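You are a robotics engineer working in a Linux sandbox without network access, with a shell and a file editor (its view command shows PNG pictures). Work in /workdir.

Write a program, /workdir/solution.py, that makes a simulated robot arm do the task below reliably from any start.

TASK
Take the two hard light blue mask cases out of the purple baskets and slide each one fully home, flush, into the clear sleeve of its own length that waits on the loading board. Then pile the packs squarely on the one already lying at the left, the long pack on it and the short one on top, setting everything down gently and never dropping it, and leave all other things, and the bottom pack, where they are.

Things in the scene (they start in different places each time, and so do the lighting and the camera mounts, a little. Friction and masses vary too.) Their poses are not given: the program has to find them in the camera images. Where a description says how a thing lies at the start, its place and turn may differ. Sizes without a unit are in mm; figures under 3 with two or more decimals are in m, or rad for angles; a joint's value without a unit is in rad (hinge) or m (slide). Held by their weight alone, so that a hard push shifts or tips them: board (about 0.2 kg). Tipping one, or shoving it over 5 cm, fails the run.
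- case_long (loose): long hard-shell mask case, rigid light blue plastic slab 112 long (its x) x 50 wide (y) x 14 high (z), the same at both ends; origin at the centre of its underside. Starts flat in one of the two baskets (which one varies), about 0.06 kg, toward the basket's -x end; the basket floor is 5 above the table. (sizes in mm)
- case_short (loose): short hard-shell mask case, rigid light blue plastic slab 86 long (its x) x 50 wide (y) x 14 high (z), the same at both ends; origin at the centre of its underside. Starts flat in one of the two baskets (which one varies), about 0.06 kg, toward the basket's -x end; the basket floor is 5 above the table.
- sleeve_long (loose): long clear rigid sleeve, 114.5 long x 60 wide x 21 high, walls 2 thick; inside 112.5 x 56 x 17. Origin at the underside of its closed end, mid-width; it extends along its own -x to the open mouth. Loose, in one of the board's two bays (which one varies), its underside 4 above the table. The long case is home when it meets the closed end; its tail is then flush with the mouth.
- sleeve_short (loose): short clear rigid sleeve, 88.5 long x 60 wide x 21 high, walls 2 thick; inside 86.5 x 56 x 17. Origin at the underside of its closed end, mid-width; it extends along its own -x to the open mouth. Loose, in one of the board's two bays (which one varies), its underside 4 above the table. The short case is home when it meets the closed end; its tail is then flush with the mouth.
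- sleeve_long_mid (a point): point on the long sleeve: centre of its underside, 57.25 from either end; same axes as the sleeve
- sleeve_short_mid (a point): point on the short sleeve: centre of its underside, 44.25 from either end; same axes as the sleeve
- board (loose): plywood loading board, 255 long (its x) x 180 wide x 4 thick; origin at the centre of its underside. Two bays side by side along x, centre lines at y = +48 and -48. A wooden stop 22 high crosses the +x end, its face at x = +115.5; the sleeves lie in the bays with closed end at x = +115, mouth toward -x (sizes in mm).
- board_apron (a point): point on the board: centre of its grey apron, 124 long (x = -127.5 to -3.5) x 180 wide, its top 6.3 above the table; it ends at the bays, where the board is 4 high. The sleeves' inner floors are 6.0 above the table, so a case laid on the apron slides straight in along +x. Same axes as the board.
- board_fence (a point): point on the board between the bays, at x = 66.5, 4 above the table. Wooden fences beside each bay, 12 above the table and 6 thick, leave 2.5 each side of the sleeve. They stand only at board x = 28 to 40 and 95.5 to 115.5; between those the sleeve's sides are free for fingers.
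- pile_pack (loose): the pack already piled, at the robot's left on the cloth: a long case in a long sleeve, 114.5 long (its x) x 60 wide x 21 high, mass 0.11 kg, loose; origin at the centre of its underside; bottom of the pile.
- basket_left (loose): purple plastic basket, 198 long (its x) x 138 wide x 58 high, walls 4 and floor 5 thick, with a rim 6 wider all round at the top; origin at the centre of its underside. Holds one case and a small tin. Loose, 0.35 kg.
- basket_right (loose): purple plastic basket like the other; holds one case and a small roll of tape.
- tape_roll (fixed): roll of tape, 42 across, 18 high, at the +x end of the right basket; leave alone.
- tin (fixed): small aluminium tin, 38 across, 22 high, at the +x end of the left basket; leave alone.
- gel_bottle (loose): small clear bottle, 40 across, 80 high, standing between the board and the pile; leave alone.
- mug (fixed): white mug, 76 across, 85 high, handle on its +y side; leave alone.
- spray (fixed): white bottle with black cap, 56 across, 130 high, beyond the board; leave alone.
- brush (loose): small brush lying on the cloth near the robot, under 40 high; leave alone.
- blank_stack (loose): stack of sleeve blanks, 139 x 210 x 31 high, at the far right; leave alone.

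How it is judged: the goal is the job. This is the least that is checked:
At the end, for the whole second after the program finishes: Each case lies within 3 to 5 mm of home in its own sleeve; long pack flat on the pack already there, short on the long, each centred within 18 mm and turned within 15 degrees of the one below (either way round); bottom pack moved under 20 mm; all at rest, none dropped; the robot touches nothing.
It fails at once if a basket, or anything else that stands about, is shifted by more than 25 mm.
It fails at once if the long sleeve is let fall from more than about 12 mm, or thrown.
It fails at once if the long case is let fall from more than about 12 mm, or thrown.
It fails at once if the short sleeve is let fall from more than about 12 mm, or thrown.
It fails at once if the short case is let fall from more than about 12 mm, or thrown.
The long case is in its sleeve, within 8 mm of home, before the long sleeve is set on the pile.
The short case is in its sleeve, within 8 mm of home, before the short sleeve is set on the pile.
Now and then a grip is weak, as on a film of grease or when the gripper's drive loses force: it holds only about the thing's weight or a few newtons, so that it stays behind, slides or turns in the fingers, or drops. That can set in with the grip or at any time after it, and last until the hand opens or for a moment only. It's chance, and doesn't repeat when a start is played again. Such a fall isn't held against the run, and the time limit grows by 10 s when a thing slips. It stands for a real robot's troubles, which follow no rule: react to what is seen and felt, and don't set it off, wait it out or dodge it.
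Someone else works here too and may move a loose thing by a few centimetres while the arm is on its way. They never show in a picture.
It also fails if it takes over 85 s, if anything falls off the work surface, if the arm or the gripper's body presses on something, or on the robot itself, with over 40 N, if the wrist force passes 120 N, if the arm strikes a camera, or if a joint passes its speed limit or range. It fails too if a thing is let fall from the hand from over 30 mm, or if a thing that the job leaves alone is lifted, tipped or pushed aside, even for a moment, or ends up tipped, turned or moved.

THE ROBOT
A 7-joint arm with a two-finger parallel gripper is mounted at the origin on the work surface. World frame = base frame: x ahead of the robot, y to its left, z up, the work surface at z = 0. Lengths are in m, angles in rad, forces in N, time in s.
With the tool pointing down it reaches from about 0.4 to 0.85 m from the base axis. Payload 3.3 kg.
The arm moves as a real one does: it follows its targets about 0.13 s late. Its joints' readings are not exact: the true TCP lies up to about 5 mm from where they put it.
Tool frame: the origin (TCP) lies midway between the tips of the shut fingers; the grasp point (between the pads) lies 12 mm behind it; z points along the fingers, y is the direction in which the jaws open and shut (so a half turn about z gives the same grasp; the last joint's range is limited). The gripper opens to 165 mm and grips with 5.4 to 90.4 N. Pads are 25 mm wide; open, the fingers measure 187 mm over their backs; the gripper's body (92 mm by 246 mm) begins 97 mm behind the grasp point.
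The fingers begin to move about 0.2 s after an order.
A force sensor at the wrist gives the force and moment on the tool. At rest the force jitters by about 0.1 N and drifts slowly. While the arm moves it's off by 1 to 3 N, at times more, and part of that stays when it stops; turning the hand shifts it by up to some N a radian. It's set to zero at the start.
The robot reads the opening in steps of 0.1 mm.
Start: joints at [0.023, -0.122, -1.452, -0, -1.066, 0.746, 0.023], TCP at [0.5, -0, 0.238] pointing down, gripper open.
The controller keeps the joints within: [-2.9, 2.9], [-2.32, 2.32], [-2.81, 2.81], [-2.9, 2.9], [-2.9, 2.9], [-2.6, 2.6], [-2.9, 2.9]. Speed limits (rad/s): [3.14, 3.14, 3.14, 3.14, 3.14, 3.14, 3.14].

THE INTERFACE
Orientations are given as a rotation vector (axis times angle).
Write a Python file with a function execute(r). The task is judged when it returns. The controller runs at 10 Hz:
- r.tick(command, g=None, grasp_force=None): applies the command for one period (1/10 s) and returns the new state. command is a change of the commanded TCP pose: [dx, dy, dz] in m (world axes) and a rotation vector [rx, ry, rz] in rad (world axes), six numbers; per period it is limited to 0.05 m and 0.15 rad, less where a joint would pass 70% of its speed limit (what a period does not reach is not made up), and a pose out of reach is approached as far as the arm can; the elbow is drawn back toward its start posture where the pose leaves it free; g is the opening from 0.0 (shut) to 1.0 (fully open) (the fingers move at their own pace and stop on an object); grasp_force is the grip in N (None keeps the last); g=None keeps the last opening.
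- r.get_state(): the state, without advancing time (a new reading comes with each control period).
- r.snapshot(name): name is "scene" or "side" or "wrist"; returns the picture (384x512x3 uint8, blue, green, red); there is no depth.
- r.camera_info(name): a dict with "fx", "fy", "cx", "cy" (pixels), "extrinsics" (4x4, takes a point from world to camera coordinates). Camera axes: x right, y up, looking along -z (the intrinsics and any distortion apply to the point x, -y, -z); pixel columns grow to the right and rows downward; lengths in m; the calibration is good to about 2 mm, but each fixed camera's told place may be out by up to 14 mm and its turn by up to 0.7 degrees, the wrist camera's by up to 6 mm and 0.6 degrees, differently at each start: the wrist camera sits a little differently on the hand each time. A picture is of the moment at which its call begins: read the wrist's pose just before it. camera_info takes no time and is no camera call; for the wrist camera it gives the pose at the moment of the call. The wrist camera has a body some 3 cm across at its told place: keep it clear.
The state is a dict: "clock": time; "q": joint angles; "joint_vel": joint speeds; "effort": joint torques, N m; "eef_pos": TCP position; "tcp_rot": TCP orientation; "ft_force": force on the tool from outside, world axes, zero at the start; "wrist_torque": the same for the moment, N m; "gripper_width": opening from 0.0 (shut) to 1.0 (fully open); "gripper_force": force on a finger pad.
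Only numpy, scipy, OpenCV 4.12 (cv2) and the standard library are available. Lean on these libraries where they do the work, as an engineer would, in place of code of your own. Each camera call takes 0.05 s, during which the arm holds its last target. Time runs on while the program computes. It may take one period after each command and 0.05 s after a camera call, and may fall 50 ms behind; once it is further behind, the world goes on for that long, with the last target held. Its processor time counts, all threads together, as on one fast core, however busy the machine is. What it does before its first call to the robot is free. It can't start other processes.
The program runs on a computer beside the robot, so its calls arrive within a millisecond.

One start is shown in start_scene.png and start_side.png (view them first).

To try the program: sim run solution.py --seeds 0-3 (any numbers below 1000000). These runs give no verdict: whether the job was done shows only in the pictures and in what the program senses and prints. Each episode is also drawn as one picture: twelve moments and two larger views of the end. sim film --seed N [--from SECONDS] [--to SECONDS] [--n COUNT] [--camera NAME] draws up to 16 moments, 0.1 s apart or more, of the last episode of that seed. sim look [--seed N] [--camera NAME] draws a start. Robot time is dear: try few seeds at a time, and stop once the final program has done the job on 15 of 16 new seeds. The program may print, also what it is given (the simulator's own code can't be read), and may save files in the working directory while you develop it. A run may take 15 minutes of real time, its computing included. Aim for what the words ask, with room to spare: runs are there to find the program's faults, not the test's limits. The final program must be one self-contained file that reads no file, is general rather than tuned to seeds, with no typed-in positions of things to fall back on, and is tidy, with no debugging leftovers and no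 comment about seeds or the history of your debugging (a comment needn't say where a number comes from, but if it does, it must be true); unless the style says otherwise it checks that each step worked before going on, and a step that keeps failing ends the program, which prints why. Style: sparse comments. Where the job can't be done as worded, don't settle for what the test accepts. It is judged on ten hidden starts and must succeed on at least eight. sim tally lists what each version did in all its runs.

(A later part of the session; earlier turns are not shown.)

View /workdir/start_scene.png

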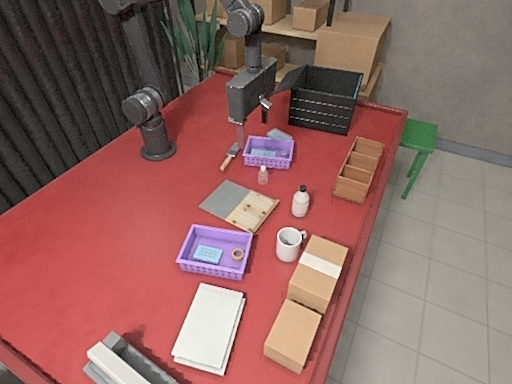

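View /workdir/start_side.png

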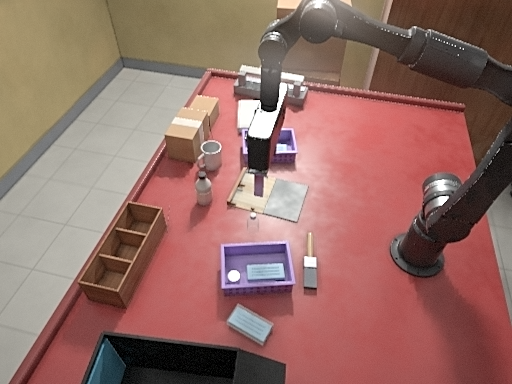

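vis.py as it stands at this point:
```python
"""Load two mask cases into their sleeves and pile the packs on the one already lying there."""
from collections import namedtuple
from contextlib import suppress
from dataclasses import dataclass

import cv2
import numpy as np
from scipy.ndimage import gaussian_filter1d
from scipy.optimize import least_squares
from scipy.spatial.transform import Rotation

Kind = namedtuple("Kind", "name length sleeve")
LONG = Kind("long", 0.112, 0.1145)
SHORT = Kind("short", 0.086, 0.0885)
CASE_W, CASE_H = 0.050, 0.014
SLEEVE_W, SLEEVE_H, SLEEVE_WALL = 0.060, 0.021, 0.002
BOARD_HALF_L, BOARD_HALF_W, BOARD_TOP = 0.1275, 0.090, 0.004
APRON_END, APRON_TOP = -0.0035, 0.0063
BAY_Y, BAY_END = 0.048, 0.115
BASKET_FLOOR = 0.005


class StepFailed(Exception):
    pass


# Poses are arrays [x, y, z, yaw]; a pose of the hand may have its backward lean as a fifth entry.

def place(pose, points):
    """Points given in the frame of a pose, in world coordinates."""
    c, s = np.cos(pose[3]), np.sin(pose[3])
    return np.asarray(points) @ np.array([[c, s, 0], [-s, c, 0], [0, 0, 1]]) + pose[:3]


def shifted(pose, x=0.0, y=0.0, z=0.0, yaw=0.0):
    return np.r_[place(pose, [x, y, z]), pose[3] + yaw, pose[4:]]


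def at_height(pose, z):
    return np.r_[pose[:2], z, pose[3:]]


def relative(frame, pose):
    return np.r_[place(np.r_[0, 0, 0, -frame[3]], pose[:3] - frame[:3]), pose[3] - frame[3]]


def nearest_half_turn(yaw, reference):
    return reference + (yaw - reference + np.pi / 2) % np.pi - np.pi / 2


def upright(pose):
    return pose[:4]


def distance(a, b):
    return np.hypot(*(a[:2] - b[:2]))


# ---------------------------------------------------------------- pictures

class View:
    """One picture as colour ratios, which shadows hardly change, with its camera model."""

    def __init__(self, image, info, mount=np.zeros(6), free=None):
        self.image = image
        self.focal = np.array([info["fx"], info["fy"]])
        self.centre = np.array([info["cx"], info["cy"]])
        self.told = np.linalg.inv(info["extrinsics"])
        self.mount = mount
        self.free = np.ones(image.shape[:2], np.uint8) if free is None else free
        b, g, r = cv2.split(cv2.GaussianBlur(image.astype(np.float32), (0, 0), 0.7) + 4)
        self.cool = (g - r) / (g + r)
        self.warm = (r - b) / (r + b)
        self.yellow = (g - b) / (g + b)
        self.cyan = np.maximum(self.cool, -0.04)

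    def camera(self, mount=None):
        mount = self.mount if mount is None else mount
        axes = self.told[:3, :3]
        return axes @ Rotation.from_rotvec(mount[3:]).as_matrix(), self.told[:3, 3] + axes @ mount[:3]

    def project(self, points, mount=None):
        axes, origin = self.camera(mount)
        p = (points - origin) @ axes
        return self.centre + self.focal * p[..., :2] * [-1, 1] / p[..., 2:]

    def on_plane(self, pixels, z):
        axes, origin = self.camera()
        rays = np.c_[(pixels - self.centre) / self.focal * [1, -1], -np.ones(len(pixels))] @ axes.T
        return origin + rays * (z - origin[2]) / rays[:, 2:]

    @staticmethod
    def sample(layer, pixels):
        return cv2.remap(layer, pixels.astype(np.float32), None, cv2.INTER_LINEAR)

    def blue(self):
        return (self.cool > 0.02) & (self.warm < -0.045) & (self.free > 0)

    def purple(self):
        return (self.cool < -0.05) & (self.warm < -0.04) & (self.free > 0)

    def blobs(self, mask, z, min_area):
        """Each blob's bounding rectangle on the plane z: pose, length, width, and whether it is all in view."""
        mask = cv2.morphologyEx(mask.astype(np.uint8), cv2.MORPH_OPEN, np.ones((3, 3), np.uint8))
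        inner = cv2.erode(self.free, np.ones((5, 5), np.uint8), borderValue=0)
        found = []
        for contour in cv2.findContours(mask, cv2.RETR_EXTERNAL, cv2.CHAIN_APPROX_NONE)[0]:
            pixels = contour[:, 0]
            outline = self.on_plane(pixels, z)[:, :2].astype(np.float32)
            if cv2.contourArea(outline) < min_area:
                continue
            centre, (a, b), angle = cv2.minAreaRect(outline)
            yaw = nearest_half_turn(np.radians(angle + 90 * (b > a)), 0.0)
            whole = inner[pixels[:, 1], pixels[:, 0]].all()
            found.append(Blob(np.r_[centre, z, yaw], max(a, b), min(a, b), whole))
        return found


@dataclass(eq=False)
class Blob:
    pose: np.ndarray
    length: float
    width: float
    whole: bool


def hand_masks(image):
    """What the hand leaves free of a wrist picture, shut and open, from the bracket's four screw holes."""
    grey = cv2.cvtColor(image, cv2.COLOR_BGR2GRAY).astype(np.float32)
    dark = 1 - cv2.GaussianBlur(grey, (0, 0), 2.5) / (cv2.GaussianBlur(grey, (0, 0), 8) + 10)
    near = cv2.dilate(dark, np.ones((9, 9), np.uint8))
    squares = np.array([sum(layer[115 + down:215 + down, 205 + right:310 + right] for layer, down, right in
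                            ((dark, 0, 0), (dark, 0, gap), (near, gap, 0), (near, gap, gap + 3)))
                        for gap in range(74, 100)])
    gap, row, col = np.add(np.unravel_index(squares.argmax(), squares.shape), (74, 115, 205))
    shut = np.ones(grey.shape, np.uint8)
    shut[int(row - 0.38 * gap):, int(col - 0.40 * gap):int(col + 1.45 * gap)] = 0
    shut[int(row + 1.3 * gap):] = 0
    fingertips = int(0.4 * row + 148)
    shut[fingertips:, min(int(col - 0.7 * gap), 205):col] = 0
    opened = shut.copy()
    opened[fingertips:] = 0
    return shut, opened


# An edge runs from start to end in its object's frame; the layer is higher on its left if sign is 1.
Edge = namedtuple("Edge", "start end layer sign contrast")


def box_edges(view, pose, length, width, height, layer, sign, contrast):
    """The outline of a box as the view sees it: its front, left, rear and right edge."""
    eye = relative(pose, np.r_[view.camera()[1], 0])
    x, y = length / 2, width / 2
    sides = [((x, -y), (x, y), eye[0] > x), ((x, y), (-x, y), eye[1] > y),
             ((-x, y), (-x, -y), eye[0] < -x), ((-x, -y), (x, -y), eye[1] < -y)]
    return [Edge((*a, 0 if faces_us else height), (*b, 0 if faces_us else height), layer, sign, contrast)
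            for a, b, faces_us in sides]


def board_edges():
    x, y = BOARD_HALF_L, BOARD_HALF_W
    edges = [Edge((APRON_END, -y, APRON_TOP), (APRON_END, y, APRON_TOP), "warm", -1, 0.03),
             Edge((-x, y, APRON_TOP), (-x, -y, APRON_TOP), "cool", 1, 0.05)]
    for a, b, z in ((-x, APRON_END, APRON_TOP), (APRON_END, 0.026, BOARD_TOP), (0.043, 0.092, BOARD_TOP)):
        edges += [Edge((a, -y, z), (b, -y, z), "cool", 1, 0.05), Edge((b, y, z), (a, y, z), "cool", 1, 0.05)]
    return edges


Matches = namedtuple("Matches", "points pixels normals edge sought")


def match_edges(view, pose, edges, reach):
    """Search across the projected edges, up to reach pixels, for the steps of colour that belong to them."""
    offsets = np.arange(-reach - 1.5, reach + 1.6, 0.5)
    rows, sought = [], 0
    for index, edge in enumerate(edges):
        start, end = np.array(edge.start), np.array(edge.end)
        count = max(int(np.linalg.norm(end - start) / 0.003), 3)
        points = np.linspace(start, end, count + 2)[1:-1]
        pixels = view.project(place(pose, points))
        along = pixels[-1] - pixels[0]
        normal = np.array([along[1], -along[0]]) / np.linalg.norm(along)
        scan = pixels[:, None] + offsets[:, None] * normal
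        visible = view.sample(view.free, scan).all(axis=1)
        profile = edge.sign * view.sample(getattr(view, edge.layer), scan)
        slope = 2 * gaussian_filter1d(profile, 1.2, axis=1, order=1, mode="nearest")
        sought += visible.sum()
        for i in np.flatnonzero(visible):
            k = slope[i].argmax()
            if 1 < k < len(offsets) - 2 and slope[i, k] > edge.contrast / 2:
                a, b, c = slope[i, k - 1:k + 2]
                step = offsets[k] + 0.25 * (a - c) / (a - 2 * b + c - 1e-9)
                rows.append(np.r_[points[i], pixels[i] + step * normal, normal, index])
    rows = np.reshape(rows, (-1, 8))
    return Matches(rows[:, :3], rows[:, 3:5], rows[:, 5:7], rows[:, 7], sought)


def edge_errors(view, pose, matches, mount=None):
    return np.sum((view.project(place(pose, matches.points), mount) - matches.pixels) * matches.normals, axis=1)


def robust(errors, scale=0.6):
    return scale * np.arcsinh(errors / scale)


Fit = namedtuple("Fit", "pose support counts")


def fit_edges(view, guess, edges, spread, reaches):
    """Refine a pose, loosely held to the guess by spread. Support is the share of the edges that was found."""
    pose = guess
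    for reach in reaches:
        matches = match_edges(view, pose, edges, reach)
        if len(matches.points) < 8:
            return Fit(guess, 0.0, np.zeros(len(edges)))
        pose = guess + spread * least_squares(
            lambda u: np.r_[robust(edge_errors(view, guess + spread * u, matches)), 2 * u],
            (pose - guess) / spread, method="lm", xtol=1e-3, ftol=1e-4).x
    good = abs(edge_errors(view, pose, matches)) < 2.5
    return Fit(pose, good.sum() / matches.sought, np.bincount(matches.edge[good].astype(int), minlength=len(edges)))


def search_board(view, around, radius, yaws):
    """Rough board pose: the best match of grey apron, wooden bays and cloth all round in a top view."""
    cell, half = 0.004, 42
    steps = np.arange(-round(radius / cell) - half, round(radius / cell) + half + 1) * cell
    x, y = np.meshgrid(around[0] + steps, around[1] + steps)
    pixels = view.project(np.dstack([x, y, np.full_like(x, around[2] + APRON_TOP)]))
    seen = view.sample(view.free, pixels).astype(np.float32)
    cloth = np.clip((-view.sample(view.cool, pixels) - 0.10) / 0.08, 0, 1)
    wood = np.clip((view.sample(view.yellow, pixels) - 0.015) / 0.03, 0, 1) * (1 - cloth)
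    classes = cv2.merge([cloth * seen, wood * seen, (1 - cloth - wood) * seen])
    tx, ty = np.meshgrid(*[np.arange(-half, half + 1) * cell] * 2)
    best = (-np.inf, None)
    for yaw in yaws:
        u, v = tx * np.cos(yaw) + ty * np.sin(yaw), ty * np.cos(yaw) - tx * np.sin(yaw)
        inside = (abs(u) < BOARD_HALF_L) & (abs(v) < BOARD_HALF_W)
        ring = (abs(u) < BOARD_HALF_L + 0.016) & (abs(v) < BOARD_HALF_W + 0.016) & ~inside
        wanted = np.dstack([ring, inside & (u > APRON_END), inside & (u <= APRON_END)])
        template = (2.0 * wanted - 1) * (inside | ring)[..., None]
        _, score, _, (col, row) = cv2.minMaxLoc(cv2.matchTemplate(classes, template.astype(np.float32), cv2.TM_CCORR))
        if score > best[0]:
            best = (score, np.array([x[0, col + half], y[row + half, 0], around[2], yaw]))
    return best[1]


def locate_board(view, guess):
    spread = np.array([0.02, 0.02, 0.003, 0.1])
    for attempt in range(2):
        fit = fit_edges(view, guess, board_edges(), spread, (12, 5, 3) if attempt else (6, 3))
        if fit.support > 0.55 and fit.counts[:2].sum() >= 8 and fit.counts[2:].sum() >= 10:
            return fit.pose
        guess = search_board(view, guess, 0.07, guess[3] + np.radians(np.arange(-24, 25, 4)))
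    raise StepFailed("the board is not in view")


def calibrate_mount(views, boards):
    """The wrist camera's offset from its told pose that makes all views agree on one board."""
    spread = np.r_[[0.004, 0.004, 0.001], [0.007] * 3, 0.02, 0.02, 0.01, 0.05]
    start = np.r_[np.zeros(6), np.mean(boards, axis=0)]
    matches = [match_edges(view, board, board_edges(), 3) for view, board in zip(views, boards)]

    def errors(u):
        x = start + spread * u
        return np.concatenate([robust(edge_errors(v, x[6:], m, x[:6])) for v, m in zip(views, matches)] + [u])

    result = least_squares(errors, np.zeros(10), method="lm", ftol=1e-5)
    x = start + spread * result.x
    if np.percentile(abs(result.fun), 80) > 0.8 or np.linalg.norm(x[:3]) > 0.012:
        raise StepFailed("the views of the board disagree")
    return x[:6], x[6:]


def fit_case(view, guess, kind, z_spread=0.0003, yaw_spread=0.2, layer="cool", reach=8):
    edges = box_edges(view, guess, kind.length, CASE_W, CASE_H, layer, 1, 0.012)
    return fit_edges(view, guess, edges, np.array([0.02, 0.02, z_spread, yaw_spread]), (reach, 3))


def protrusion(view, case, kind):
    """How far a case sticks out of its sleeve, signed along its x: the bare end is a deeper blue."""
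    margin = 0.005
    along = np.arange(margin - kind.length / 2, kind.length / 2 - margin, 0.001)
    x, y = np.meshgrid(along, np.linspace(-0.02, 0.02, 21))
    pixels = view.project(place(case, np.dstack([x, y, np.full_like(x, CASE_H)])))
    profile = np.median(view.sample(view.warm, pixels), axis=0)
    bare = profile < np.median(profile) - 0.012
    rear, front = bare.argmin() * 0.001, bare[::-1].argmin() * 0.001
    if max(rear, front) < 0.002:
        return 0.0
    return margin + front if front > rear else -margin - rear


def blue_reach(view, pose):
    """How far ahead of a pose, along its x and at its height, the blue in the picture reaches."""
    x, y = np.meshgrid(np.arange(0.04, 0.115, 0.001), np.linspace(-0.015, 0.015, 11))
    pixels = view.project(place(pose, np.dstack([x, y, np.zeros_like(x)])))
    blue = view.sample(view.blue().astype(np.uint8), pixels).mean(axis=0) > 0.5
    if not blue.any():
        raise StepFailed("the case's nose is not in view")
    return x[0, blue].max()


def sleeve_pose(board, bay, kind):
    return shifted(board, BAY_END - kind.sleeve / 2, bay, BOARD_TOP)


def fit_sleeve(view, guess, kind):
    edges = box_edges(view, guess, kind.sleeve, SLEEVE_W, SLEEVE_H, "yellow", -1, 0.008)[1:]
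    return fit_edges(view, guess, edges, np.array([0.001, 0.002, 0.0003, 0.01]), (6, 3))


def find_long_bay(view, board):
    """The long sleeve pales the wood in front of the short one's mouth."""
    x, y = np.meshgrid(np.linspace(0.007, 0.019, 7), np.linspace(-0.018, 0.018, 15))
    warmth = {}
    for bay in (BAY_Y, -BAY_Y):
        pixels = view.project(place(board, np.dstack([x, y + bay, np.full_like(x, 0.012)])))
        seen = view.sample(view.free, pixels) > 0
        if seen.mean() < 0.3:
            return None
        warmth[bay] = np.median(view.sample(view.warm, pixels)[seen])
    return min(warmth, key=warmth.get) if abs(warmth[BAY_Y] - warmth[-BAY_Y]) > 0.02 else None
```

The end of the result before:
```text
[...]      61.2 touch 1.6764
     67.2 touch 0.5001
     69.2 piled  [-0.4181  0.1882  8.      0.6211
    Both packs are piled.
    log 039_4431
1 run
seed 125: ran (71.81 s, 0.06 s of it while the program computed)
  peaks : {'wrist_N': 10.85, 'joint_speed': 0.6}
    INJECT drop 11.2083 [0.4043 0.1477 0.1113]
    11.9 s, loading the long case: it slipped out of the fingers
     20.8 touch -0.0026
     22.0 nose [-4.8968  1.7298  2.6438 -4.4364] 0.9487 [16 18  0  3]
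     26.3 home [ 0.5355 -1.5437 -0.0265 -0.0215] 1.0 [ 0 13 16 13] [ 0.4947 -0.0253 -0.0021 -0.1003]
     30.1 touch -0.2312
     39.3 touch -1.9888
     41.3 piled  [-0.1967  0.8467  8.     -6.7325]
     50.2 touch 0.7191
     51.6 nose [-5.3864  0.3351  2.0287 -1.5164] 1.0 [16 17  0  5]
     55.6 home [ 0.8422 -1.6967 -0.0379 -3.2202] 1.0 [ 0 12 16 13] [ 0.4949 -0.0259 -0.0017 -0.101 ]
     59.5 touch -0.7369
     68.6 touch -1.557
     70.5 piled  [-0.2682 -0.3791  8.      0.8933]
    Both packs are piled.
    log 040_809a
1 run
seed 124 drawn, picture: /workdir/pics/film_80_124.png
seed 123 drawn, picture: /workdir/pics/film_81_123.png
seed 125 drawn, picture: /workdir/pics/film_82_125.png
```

```bash
cd /workdir; python3 - <<'E'
s=open('vis.py').read()
s=s.replace('''    rear, front = bare.argmin() * 0.001, bare[::-1].argmin() * 0.001
    if max(rear, front) < 0.002:
        return 0.0
    return margin + front if front > rear else -margin - rear
''','''    rear, front = np.flatnonzero(bare[:35]), np.flatnonzero(bare[::-1][:35])
    if max(len(rear), len(front)) < 3:
        return 0.0
    return margin + 0.001 * front[-1] if len(front) > len(rear) else -margin - 0.001 * rear[-1]
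''')
open('vis.py','w').write(s)
E
grep -A8 'seed 125' o.txt | grep mount; grep -B1 'nose.*1.7298' o.txt; cat > t8.py <<'E'
from vis import *
import pickle,glob,re
np.set_printoptions(precision=2,suppress=True,linewidth=220)
for k,i,z in (('036',14,0),('036',17,0),('037',19,.006),('005',16,.004),('018',13,.004),('009',11,0),('012',11,0)):
  sh,log=pickle.load(open(glob.glob(f'd/{k}*')[0],'rb')); s=sh[i]; v=View(s['im'],s['ci'],free=hand_masks(sh[2]['im'])[1])
  b=max(v.blobs(v.blue(),z+.016,1e-3),key=lambda b:b.length*b.whole); print(k,protrusion(v,at_height(b.pose,z+.002),LONG))
T=open('o.txt').read().split('seed 125')[1]
m=np.array(re.search(r'mount \[(.*?)\]',T)[1].split(),float)/1e3; b=np.array(re.search(r'table.*?\[(.*?)\]',T)[1].split(),float)
sh,log=pickle.load(open(glob.glob('d/040*')[0],'rb')); A=[]
for t,kind,bay in ((22,LONG,-1),(26.3,LONG,-1)):
  s=min([x for x in sh if x['n']=='wrist'],key=lambda s:abs(s['s']['clock']-t)); v=View(s['im'],s['ci'],m,hand_masks(sh[2]['im'])[1])
  b=locate_board(v,b); p=relative(b,np.r_[s['s']['eef_pos'],0]); bay=np.sign(p[1])*BAY_Y; print(p*1e3)
  a=cv2.resize(s['im'][:220,150:420],None,fx=3.6,fy=3.6,interpolation=2)
  sl=sleeve_pose(b,bay,kind); c=shifted(b,p[0]+.076-.056,p[1],APRON_TOP)
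  for pose,dims,col in ((sl,(kind.sleeve,SLEEVE_W,SLEEVE_H),(0,255,0)),(c,(kind.length,CASE_W,CASE_H),(0,0,255))):
    E=box_edges(v,pose,*dims,'cool' if col[2] else 'yellow',1 if col[2] else -1,.01)
    for e in E: cv2.polylines(a,[((v.project(place(pose,[e.start,e.end]))-[150,0])*3.6+1.3).astype('i4')],0,col)
    for q in match_edges(v,pose,E,6).pixels: cv2.circle(a,tuple(((q-[150,0])*3.6+1.3).astype(int).tolist()),2,(255,0,0),-1)
  A.append(a)
cv2.imwrite('m.png',np.hstack(A))
E
python3 t8.py
```

View /workdir/m.png

```text
      5.8 mount [-3.433  -2.4287  0.4582  6.9011 -4.629  -1.4411] table -0.0021 [ 0.4948 -0.0256 -0.0021 -0.1015] -0.048
     22.0 board [ 0.4947 -0.0254 -0.0024 -0.1014] sleeve [ 0.5516  0.4392  0.0615 -0.2565] 1.0 [10 20 10]
     22.0 nose [-4.8968  1.7298  2.6438 -4.4364] 0.9487 [16 18  0  3]
036 -0.012
036 -0.012
037 0.0
005 0.0
018 0.0
009 0.0
012 0.0
[-80.68 -45.86  10.94 101.37]
[-80.34 -46.71  38.76 100.11]
```

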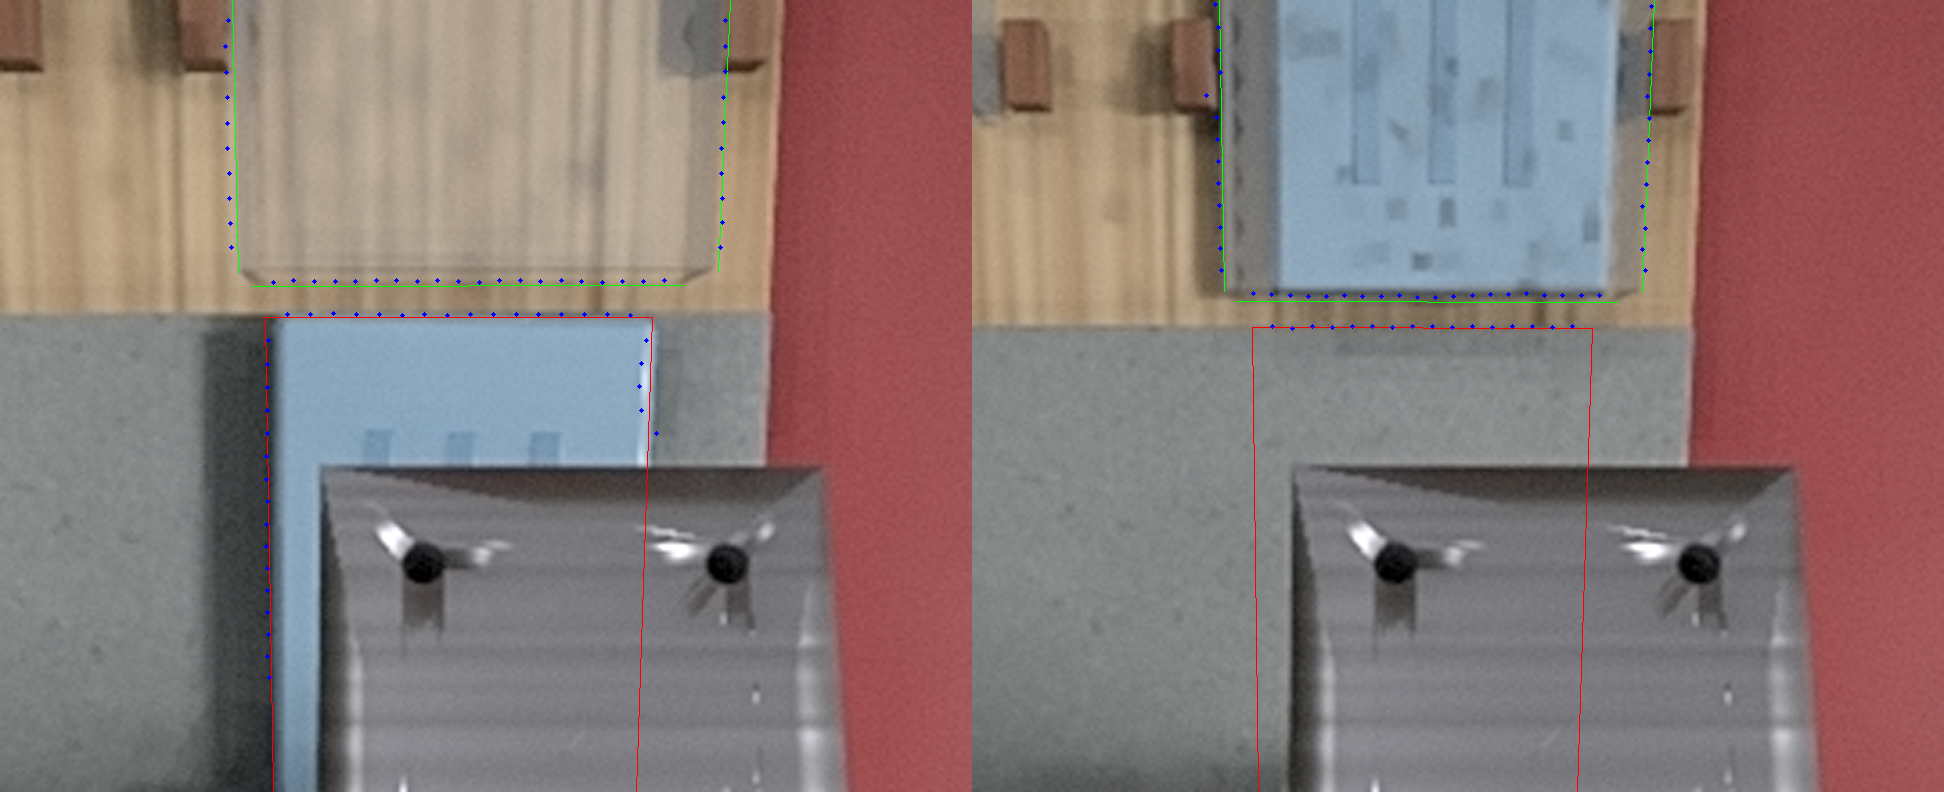

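```bash
cd /workdir; cat vis.py job.py | grep -v '^ *dbg(' > solution.py; awk 'length>120' solution.py; python3 -m pyflakes solution.py 2>/dev/null; sed -n '/^# -* arm/,$p' solution.py
```

```text
# ---------------------------------------------------------------- arm

MAX_OPENING = 0.165
PAD_HALF_W = 0.0125
FIRM_GRIP, WEAK_GRIP, LIGHT_GRIP = 30.0, 12.0, 6.0


class Blocked(StepFailed):
    pass


class WeakGrip(StepFailed):
    pass


def orientation(pose):
    return Rotation.from_euler("ZY", [pose[3], np.pi - pose[4]])


class Arm:
    """Moves the tool and watches the grip and the wrist force meanwhile."""

    def __init__(self, robot):
        self.robot = robot
        self.state = robot.get_state()
        self.aims = [np.r_[self.state["eef_pos"], 0, 0]] * 3
        self.opening = MAX_OPENING
        self.grip_force = FIRM_GRIP
        self.held = None

    @property
    def aim(self):
        return self.aims[-1]

    @property
    def width(self):
        return self.state["gripper_width"] * MAX_OPENING

    @property
    def force(self):
        return np.array(self.state["ft_force"])

    def tick(self, step=np.zeros(5), trim=0.0):
        """One period. Trim, per axis or for all, feeds back the error that friction leaves in the joints."""
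        due = 0.75 * self.aims[-2] + 0.25 * self.aims[-3]
        turn = orientation(due) * Rotation.from_rotvec(self.state["tcp_rot"]).inv()
        error = np.r_[due[:3] - self.state["eef_pos"], turn.as_rotvec()]
        self.aims = self.aims[-2:] + [self.aim + step]
        turn = orientation(self.aims[-1]) * orientation(self.aims[-2]).inv()
        command = np.r_[step[:3], turn.as_rotvec()] + 0.35 * error * trim
        self.state = self.robot.tick(command, self.opening / MAX_OPENING, self.grip_force)
        if self.held and self.width < self.held[1] - 0.006:
            self.held = None
            raise StepFailed("it slipped out of the fingers")

    def hold(self, ticks):
        for _ in range(ticks):
            self.tick(trim=float(np.allclose(self.aims[0], self.aim, atol=0.003)))

    def move(self, *poses, speed=0.45, settle=0, limit=None, firm=False):
        """Go through the poses with rounded corners.

        With a force limit, track closely and stop at that force. If firm, stop when the grip feels weak.
        """
        accel = 1.0 if self.held else 1.6
        steps, start = np.zeros((0, 5)), self.aim
        for pose in poses:
            pose = np.r_[pose, 0][:5]
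            leg, start = pose - start, pose
            span, turn = np.linalg.norm(leg[:3]), np.hypot(leg[3], 2 * leg[4])
            cruise = int(np.ceil(10 * max(span / speed, turn / 1.4, np.sqrt(span / accel), 0.1)))
            ramp = int(np.ceil(10 * max(10 * span / cruise / accel, 10 * turn / cruise / 4, 0.1)))
            shares = np.convolve(np.ones(cruise), np.hanning(ramp + 2)[1:-1])
            overlap = min(2, len(steps) // 2, len(shares) // 2)
            steps = np.vstack([steps, np.zeros((len(shares) - overlap, 5))])
            steps[-len(shares):] += np.outer(shares / shares.sum(), leg)
        rest = self.force
        for step in steps:
            if firm and self.state["gripper_force"] < WEAK_GRIP:
                raise WeakGrip("the grip is weak")
            self.tick(step, float(limit is not None))
            if limit and np.linalg.norm(self.force - rest) > limit:
                self.tick(np.r_[self.state["eef_pos"] - self.aim[:3], 0, 0] - step / 2)
                raise Blocked("the hand ran into something")
        self.hold(settle)
        for _ in range(10 * (settle >= 2)):
            if np.linalg.norm(self.state["eef_pos"] - self.aim[:3]) > 0.005:
                self.hold(1)

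    def touch(self, lowest, force, speed=0.008):
        """Creep down until the upward force is reached, then ease off. Returns the height of the touch."""
        while self.force[2] < force:
            if self.aim[2] < lowest:
                raise StepFailed("nothing was felt underneath")
            self.tick(np.array([0, 0, -speed / 10, 0, 0]), trim=np.array([1, 1, 0, 1, 1, 1]))
        height = self.state["eef_pos"][2]
        self.tick(np.array([0, 0, height + 0.001 - self.aim[2], 0, 0]))
        return height

    def set_fingers(self, width):
        self.held = None
        self.opening = width

    def await_fingers(self):
        for _ in range(12):
            if abs(self.width - self.opening) < 0.002:
                return
            self.tick()
        raise StepFailed("the fingers are blocked")

    def grip(self, length, width, tolerance=0.004):
        """Close on a thing that measures width between the fingers and length across them."""
        self.set_fingers(0.0)
        self.grip_force = FIRM_GRIP
        for count in range(15):
            before = self.width
            self.tick()
            if count >= 3 and abs(self.width - before) < 0.0003:
                break
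        if abs(self.width - width) > tolerance:
            raise StepFailed(f"the fingers closed to {self.width * 1000:.0f} mm, not {width * 1000:.0f} mm")
        self.held = (length, width)


# ---------------------------------------------------------------- job

TRAVEL_Z = 0.11
LOOK_Z = 0.14
CASE_OPENING = CASE_W + 0.018
PACK_OPENING = SLEEVE_W + 0.013
PUSH_OPENING = 0.020
CASE_TIP_Z = 0.004
PACK_TIP_Z = 0.010
END_TIP_Z = 0.010
END_GRASP_OFFSET = 0.002  # a pack held by its ends sits about this far left of where it should
LEAN = np.radians(25)
LEAD_IN = 0.005
LEAD_DEPTH = 0.013
NOSE_IN_VIEW = 0.076
OVERTRAVEL = 0.0017
ATTEMPTS = 4


def end_grasp(pack):
    """The hand holding a pack by its ends. It leans to the right, as the pile may lie close to the tall crate."""
    return np.r_[shifted(pack, y=0.003, z=END_TIP_Z, yaw=np.pi / 2), LEAN]


class Job:
    def __init__(self, robot):
        self.robot = robot
        self.arm = Arm(robot)
        self.mount = np.zeros(6)
        self.masks = None
        self.table = 0.0
        self.board = None
        self.bays = {}
        self.pile = None
        self.baskets = []
        self.sightings = []
        self.last_place = None

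    def run(self):
        self.attempt("surveying the table", self.survey)
        self.attempt("calibrating the hand", self.calibrate)
        for level, kind in enumerate((LONG, SHORT), 1):
            self.attempt(f"loading the {kind.name} case", self.load_case, kind)
            self.attempt(f"piling the {kind.name} pack", self.pile_pack, kind, level)
        print("Both packs are piled.")

    def attempt(self, name, step, *args):
        for count in range(ATTEMPTS):
            try:
                if count:
                    self.withdraw()
                return step(*args, again=count > 0)
            except StepFailed as problem:
                print(f"{self.arm.state['clock']:.1f} s, {name}: {problem}")
        raise StepFailed(f"{name} failed {ATTEMPTS} times")

    def withdraw(self):
        arm = self.arm
        if not arm.held:
            arm.set_fingers(min(max(arm.width + 0.010, arm.opening), MAX_OPENING))
            arm.hold(3)
        arm.move(at_height(arm.aim, max(LOOK_Z, arm.aim[2])))

    def go_to(self, pose, **options):
        """Travel above everything that stands about."""
        arm = self.arm
        legs = [at_height(pose, max(pose[2], TRAVEL_Z))]
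        if arm.aim[2] < TRAVEL_Z - 0.01:
            legs.insert(0, at_height(arm.aim, TRAVEL_Z))
        if pose[2] < TRAVEL_Z:
            legs.append(pose)
        arm.move(*legs, **options)

    # Looking

    def look(self):
        arm = self.arm
        info = self.robot.camera_info("wrist")
        image = self.robot.snapshot("wrist")
        self.masks = self.masks or hand_masks(image)
        view = View(image, info, self.mount, self.masks[int(arm.width > 0.025)].copy())
        if arm.held:
            x, y = np.array(arm.held) / 2 + 0.003
            corners = [(a, b, c) for a in (-x, x) for b in (-y, y) for c in (-0.02, 0.02)]
            cv2.fillConvexPoly(view.free, cv2.convexHull(view.project(place(arm.aim, corners)).astype(np.int32)), 0)
        return view

    def look_around(self):
        """Blue things within reach in the fixed cameras, the best seen first. Also notes the baskets."""
        views = [View(self.robot.snapshot(name), self.robot.camera_info(name)) for name in ("scene", "side")]
        self.baskets += [b.pose for v in views for b in v.blobs(v.purple(), 0.04, 0.008)]
        blobs = [b for v in views for b in v.blobs(v.blue(), 0.018, 0.0007)
                 if b.length < 0.18 and b.width < 0.11 and 0.3 < np.hypot(*b.pose[:2]) < 0.85]
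        things = []
        for blob in sorted(blobs, key=lambda b: -b.length * b.width):
            if all(distance(blob.pose, other.pose) > 0.045 for other in things):
                things.append(blob)
        return things, views[0]

    def in_basket(self, pose):
        return any(distance(pose, basket) < 0.09 for basket in self.baskets)

    def survey(self, again):
        if again:
            self.arm.move(shifted(self.arm.aim, y=-0.06), settle=2)
        things, scene = self.look_around()
        loose = [t for t in things if not self.in_basket(t.pose)]
        if not loose:
            raise StepFailed("the bottom pack is not in view")
        self.pile = at_height(loose[0].pose, 0.0)
        self.sightings = [t for t in things if t not in loose]
        self.board = search_board(scene, np.array([0.6, 0, 0, 0]), 0.25, np.radians(np.arange(-48, 49, 8)))

    def calibrate(self, again):
        """Find the camera's mount by turning the hand over the board, and the fingertips' height by touch."""
        arm = self.arm
        arm.set_fingers(0.0)
        spot = at_height(shifted(self.board, x=-0.06), 0.0)
        views, boards = [], []
        for z, turn in ((0.13, 0.8), (0.10, -0.8), (APRON_TOP + 0.009, 0.0)):
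            arm.move(shifted(spot, z=z, yaw=turn), settle=3)
            views.append(self.look())
            self.board = locate_board(views[-1], self.board)
            boards.append(self.board)
        mount, self.board = calibrate_mount(views, boards)
        self.table = arm.touch(APRON_TOP - 0.010, arm.force[2] + 2, speed=0.01) - APRON_TOP
        mount[:3] += (self.table - self.board[2]) * views[-1].told[2, :3]
        self.board[2] = self.table
        self.mount[:] = mount
        bay = find_long_bay(views[2], self.board) or find_long_bay(views[1], self.board)
        if bay is None:
            raise StepFailed("the sleeves cannot be told apart")
        self.bays = {LONG: bay, SHORT: -bay}

    def inspect(self, guess, z, across=False):
        """Look at the whole of the blue thing near guess: along it, left of the bracket, or across it, above."""
        guess = guess.copy()
        for _ in range(3):
            guess[3] = nearest_half_turn(guess[3], 0.0 if across else 0.5 * np.arctan2(guess[1], guess[0]))
            if across:
                self.go_to(at_height(shifted(guess, y=-0.10, yaw=np.pi / 2), LOOK_Z + 0.03), settle=3)
            else:
                self.go_to(at_height(shifted(guess, x=-0.06, y=-0.105), LOOK_Z), settle=3)
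            view = self.look()
            blobs = [b for b in view.blobs(view.blue(), z, 0.0004) if distance(b.pose, guess) < 0.1]
            if not blobs:
                break
            blob = min(blobs, key=lambda b: distance(b.pose, guess))
            blob.pose[3] = nearest_half_turn(blob.pose[3], guess[3])
            if blob.whole:
                return view, blob
            guess[:2] += 1.5 * (blob.pose[:2] - guess[:2])
        return None, None

    def support_height(self, pose):
        x, y = relative(self.board, pose)[:2]
        if abs(x) < BOARD_HALF_L and abs(y) < BOARD_HALF_W:
            return self.table + (APRON_TOP if x < APRON_END else BOARD_TOP)
        return self.table + BASKET_FLOOR * self.in_basket(pose)

    def find_case(self, kind, again, raised=0.0):
        """The pose of a case, wherever it lies off the pile. A sleeve raises it above its support."""
        guesses = [t.pose for t in sorted(self.sightings, key=lambda t: abs(t.length - kind.length))]
        if again:
            things = [t.pose for t in self.look_around()[0] if distance(t.pose, self.pile) > 0.05]
            guesses = sorted(things, key=lambda pose: distance(pose, self.arm.aim))
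            if self.last_place is not None:
                guesses.insert(int(any(distance(g, self.arm.aim) < 0.15 for g in guesses)), self.last_place)
        for guess in guesses + self.baskets[:2]:
            view, blob = self.inspect(guess, self.support_height(guess) + CASE_H)
            if blob and abs(blob.length / blob.width - kind.length / CASE_W) < 0.27:
                if distance(blob.pose, self.board) < 0.17:
                    with suppress(StepFailed):
                        self.board = locate_board(view, self.board)
                flat = at_height(blob.pose, self.support_height(blob.pose) + raised)
                layer = "cyan" if raised else "cool"
                fit, free = (fit_case(view, flat, kind, spread, layer=layer) for spread in (0.0003, 0.02))
                if free.pose[2] > flat[2] + 0.010 and free.support >= fit.support:
                    fit = free
                if fit.support > 0.5:
                    self.last_place = fit.pose
                    return view, fit.pose
        raise StepFailed("it was not found")

    def find_sleeve(self, view, kind):
        self.board = locate_board(view, self.board)
        nominal = sleeve_pose(self.board, self.bays[kind], kind)
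        fit = fit_sleeve(view, nominal, kind)
        offset = relative(nominal, fit.pose)
        if min(fit.counts[0], fit.counts[2]) < 6:
            return nominal
        return shifted(nominal, y=np.clip(offset[1], -0.0025, 0.0025), yaw=offset[3])

    # Taking and setting down

    def take(self, grasp, clear, length, width, tolerance=0.004):
        """Lower the open fingers round a thing, slowly from clear above the grasp, and grip it."""
        self.arm.move(shifted(grasp, z=clear), speed=0.2, settle=2)
        self.arm.await_fingers()
        self.arm.move(grasp, speed=0.04, limit=6)
        self.arm.grip(length, width, tolerance)

    def lift(self, height):
        """Lift straight up what has just been gripped; if the grip feels weak, put it back and grip anew."""
        arm = self.arm
        grasp, (length, width) = arm.aim, arm.held
        for _ in range(3):
            try:
                return arm.move(shifted(grasp, z=height), firm=True)
            except WeakGrip:
                print(f"{arm.state['clock']:.1f} s: the grip is weak, gripping again")
            if arm.aim[2] > grasp[2] + 0.002:
                arm.move(at_height(grasp, min(arm.aim[2], grasp[2] + 0.018)), speed=0.2, settle=2)
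                self.set_down(grasp, width + 0.010, sink=0.003)
            arm.set_fingers(width + 0.010)
            arm.await_fingers()
            arm.move(grasp, speed=0.04, limit=6)
            arm.grip(length, width)
        raise WeakGrip("the grip stays weak")

    def set_down(self, pose, opening, sink):
        """Lower what is held until it rests, with the tool at about pose, and let go.

        More than sink below the pose, the thing has slid up and the fingertips would scrape as they open.
        """
        arm = self.arm
        rest = arm.force[2]
        with suppress(Blocked):
            arm.move(shifted(pose, z=0.002), speed=0.04, limit=5)
        arm.hold(2)
        height = arm.touch(pose[2] - 0.008, rest + 1.5)
        if height > pose[2] + 0.003:
            # It may have turned in the fingers; a light grip lets the support level it.
            arm.grip_force = LIGHT_GRIP
            arm.hold(3)
            with suppress(Blocked):
                arm.move(pose, speed=0.015, limit=8, settle=1)
            if arm.state["eef_pos"][2] > pose[2] + 0.013:
                arm.grip_force = FIRM_GRIP
                raise Blocked("something is in the way underneath")
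        if height < pose[2] - sink:
            arm.move(shifted(arm.aim, z=0.003), settle=1)
        arm.set_fingers(opening)
        arm.await_fingers()

    # Loading

    def load_case(self, kind, again):
        arm = self.arm
        lead_in = LEAD_IN + (0.025 if arm.held else 0.0)
        if not arm.held:
            arm.set_fingers(CASE_OPENING)
            case = self.find_case(kind, again)[1]
            if self.entered(kind, case):
                return self.resume_push(kind, case)
            self.pick_case(kind, case)
        sleeve = self.lead_into_mouth(kind, self.lay_on_apron(kind, lead_in))
        self.push_home(kind, sleeve, LEAD_DEPTH)

    def entered(self, kind, case):
        x, y, z, yaw = relative(sleeve_pose(self.board, self.bays[kind], kind), case)
        inside = 0.008 - (kind.sleeve + kind.length) / 2 < x < 0.008
        return inside and abs(y) < 0.008 and z < 0.01 and abs(nearest_half_turn(yaw, 0.0)) < 0.1

    def resume_push(self, kind, case):
        """Go on with a case that already lies in its sleeve's mouth."""
        tail = shifted(np.r_[case[:3], nearest_half_turn(case[3], self.board[3])], x=-kind.length / 2)
        self.arm.set_fingers(PUSH_OPENING)
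        self.go_to(at_height(shifted(self.board, -0.08, self.bays[kind]), 0.06), settle=3)
        sleeve = self.find_sleeve(self.look(), kind)
        self.arm.move(shifted(tail, x=-PAD_HALF_W - 0.004, z=0.03), speed=0.2)
        self.push_home(kind, sleeve, relative(sleeve, tail)[0] + kind.sleeve / 2 + kind.length)

    def pick_case(self, kind, case):
        arm = self.arm
        self.go_to(shifted(case, x=-0.04, z=0.075), settle=3)
        fit = fit_case(self.look(), case, kind)
        if fit.support < 0.5 or fit.counts[0] < 5:
            raise StepFailed("the case has moved")
        arm.move(at_height(fit.pose, arm.aim[2] - 0.01))
        self.take(shifted(fit.pose, z=CASE_TIP_Z), CASE_H + 0.002, kind.length, CASE_W)
        self.lift(TRAVEL_Z - arm.aim[2])

    def lay_on_apron(self, kind, lead_in):
        """Lay the held case just short of its sleeve's mouth; returns where."""
        arm = self.arm
        start = -kind.sleeve / 2 - lead_in - kind.length / 2
        spot = shifted(sleeve_pose(self.board, self.bays[kind], kind), start)
        self.last_place = spot
        for _ in range(2):
            travel = self.go_to if distance(arm.aim, spot) > 0.07 else arm.move
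            travel(at_height(spot, self.table + 0.037), settle=3)
            sleeve = self.find_sleeve(self.look(), kind)
            spot = at_height(shifted(sleeve, start), self.table + APRON_TOP)
            if distance(arm.aim, spot) < 0.004:
                break
        self.last_place = spot
        self.set_down(shifted(spot, z=CASE_TIP_Z), CASE_OPENING, sink=0.0025)
        return spot

    def lead_into_mouth(self, kind, case):
        """Regrip the case far enough back to see its nose, and slide that in, leaving room to push from behind."""
        arm = self.arm
        arm.move(shifted(case, x=kind.length / 2 - NOSE_IN_VIEW, z=CASE_TIP_Z), speed=0.15, settle=1)
        for _ in range(3):
            try:
                arm.grip(2 * PAD_HALF_W, CASE_W)
                view = self.look()
                sleeve = self.find_sleeve(view, kind)
                top = at_height(upright(arm.aim), case[2] + CASE_H)
                guess = shifted(top, x=blue_reach(view, top) - kind.length / 2, z=-CASE_H)
                fit = fit_case(view, guess, kind, yaw_spread=0.01, reach=6)
                nose = relative(shifted(sleeve, x=-kind.sleeve / 2), shifted(fit.pose, x=kind.length / 2))
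                if fit.counts[0] < 5 or abs(nose[1]) > 0.006:
                    raise StepFailed("the case is not in front of its sleeve")
                lined_up = at_height(shifted(arm.aim, y=-nose[1]), case[2] + CASE_TIP_Z + 0.0005)
                arm.move(lined_up, speed=0.02, limit=15, firm=True)
                inside = np.r_[shifted(lined_up, x=LEAD_DEPTH - nose[0])[:3], sleeve[3]]
                arm.move(inside, speed=0.03, limit=15, firm=True)
                return sleeve
            except WeakGrip:
                print(f"{arm.state['clock']:.1f} s: the grip is weak, gripping again")
            finally:
                arm.set_fingers(CASE_OPENING)
                arm.await_fingers()
        raise WeakGrip("the grip stays weak")

    def push_home(self, kind, sleeve, depth):
        """Push a case whose nose is in its sleeve by depth until it is seen to be home."""
        arm = self.arm
        mouth = -kind.sleeve / 2

        def pusher(x, lift=0.0):
            return at_height(shifted(sleeve, x - PAD_HALF_W), self.table + APRON_TOP + CASE_TIP_Z + lift)

        start = pusher(mouth + depth - kind.length - 0.003)
        arm.move(at_height(start, arm.aim[2]), speed=0.15)
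        arm.set_fingers(PUSH_OPENING)
        arm.move(start, speed=0.05, limit=6)
        arm.await_fingers()
        before, self.board = self.board, locate_board(self.look(), self.board)
        if distance(before, self.board) > 0.004:
            raise StepFailed("the case caught on the sleeve's mouth")
        for _ in range(3):
            arm.move(pusher(mouth - 0.004), speed=0.1, limit=8)
            arm.move(pusher(mouth + OVERTRAVEL), speed=0.02, limit=8, settle=2)
            arm.move(pusher(mouth - 0.01), pusher(mouth - 0.07, 0.028), speed=0.3, settle=2)
            gap = self.gap_to_home(kind)
            if gap < 0.0015:
                return
            sleeve = sleeve_pose(self.board, self.bays[kind], kind)
            arm.move(pusher(mouth - gap - 0.006), speed=0.1, settle=2)
            mouth += 0.001
        raise StepFailed("the case would not go home")

    def gap_to_home(self, kind):
        view = self.look()
        self.board = locate_board(view, self.board)
        pack = self.last_place = sleeve_pose(self.board, self.bays[kind], kind)
        home = shifted(pack, x=(kind.sleeve - kind.length) / 2 - SLEEVE_WALL, z=SLEEVE_WALL)
        fit = fit_case(view, home, kind, yaw_spread=0.02, layer="cyan", reach=14)
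        if fit.counts[2] < 6:
            raise StepFailed("the case's tail is not at the sleeve's mouth")
        return -relative(home, fit.pose)[0]

    # Piling

    def pile_pack(self, kind, level, again):
        arm = self.arm
        if not arm.held:
            pack, out = self.find_pack(kind) if again else (self.last_place, 0.0)
            if self.in_bays(kind, pack):
                self.take_by_sides(kind, pack)
                pack = self.put_on_apron()
            self.take_by_ends(kind, pack, out)
        elif arm.held[1] == SLEEVE_W:
            self.take_by_ends(kind, self.put_on_apron(), 0.0)
        self.find_pile(level)
        grasp = end_grasp(shifted(self.pile, y=-END_GRASP_OFFSET))
        arm.move(shifted(grasp, z=0.06), shifted(grasp, z=0.016), speed=0.3, settle=2)
        self.set_down(grasp, kind.sleeve + 0.014, sink=0.005)
        if not self.pile_is_square():
            self.take_by_ends(kind, self.pile, 0.0)
            raise StepFailed("the pack did not lie squarely")

    def in_bays(self, kind, pack):
        """Whether the stop or the fences may leave no room for a finger at the pack's end."""
        x, y = relative(self.board, pack)[:2]
        return 0.015 - kind.sleeve / 2 < x < BOARD_HALF_L and abs(y) < BOARD_HALF_W

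    def take_by_sides(self, kind, pack):
        arm = self.arm
        grasp = at_height(pack, self.table + BOARD_TOP + PACK_TIP_Z)
        arm.set_fingers(PACK_OPENING)
        arm.move(at_height(grasp, arm.aim[2]))
        self.take(grasp, SLEEVE_H - 0.002, kind.sleeve, SLEEVE_W)
        self.lift(SLEEVE_H + 0.002)

    def put_on_apron(self):
        """Set the held pack down near the apron's middle, clear of the other bay."""
        arm = self.arm
        pack = shifted(self.board, -0.051, 0.3 * relative(self.board, arm.aim)[1], APRON_TOP)
        arm.move(at_height(pack, arm.aim[2]), shifted(pack, z=PACK_TIP_Z + 0.013), speed=0.3, settle=1)
        self.last_place = pack
        self.set_down(shifted(pack, z=PACK_TIP_Z - 0.001), PACK_OPENING, sink=0.006)
        return pack

    def take_by_ends(self, kind, pack, out):
        """Grip a pack end to end, which also seats a case that is out by that much and shows it to be flush."""
        arm = self.arm
        grasp = end_grasp(pack)
        above = shifted(grasp, z=SLEEVE_H + 0.004)
        opening = min(kind.sleeve + out + 0.017, MAX_OPENING)
        if distance(arm.aim, pack) < 0.01:
            arm.move(at_height(arm.aim, above[2]), speed=0.2)
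            arm.set_fingers(opening)
            arm.move(above)
        else:
            arm.set_fingers(opening)
            self.go_to(above)
        self.take(grasp, SLEEVE_H, SLEEVE_W, kind.sleeve, tolerance=0.002)
        self.lift(TRAVEL_Z - arm.aim[2])

    def find_pack(self, kind):
        """Find a pack that got away; returns its pose and how far its case sticks out."""
        if distance(self.arm.aim, self.pile) < 0.02 and self.pile_is_square():
            return self.pile, 0.0
        view, case = self.find_case(kind, True, raised=SLEEVE_WALL)
        out = protrusion(view, case, kind)
        pack = shifted(case, x=-out / 2, z=-SLEEVE_WALL)
        return np.r_[pack[:3], nearest_half_turn(pack[3], 0.0)], abs(out)

    def find_pile(self, level):
        """Locate the top of the pile, and check it from close by."""
        top = self.table + level * SLEEVE_H
        blob = self.inspect(self.pile, top - 0.005, across=True)[1]
        if blob is None:
            raise StepFailed("the pile is not where it was")
        self.pile = at_height(blob.pose, top)
        self.arm.move(at_height(shifted(self.pile, y=-0.088, yaw=np.pi / 2), TRAVEL_Z + 0.01), settle=2)
        case = shifted(self.pile, z=SLEEVE_WALL - SLEEVE_H)
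        fit = fit_case(self.look(), case, LONG._replace(length=blob.length), layer="cyan", reach=6)
        if fit.counts[[0, 2]].max() < 6 or fit.counts[[1, 3]].max() < 12:
            raise StepFailed("the pile has moved")
        self.pile = at_height(fit.pose, top)

    def pile_is_square(self):
        blob = self.inspect(self.pile, self.pile[2] + 0.008, across=True)[1]
        if blob is None:
            raise StepFailed("the pile is not where it was")
        return distance(blob.pose, self.pile) < 0.008 and blob.length < LONG.length + 0.008 and blob.width < SLEEVE_W


def execute(r):
    try:
        Job(r).run()
    except StepFailed as problem:
        print(f"Stopped: {problem}")
```

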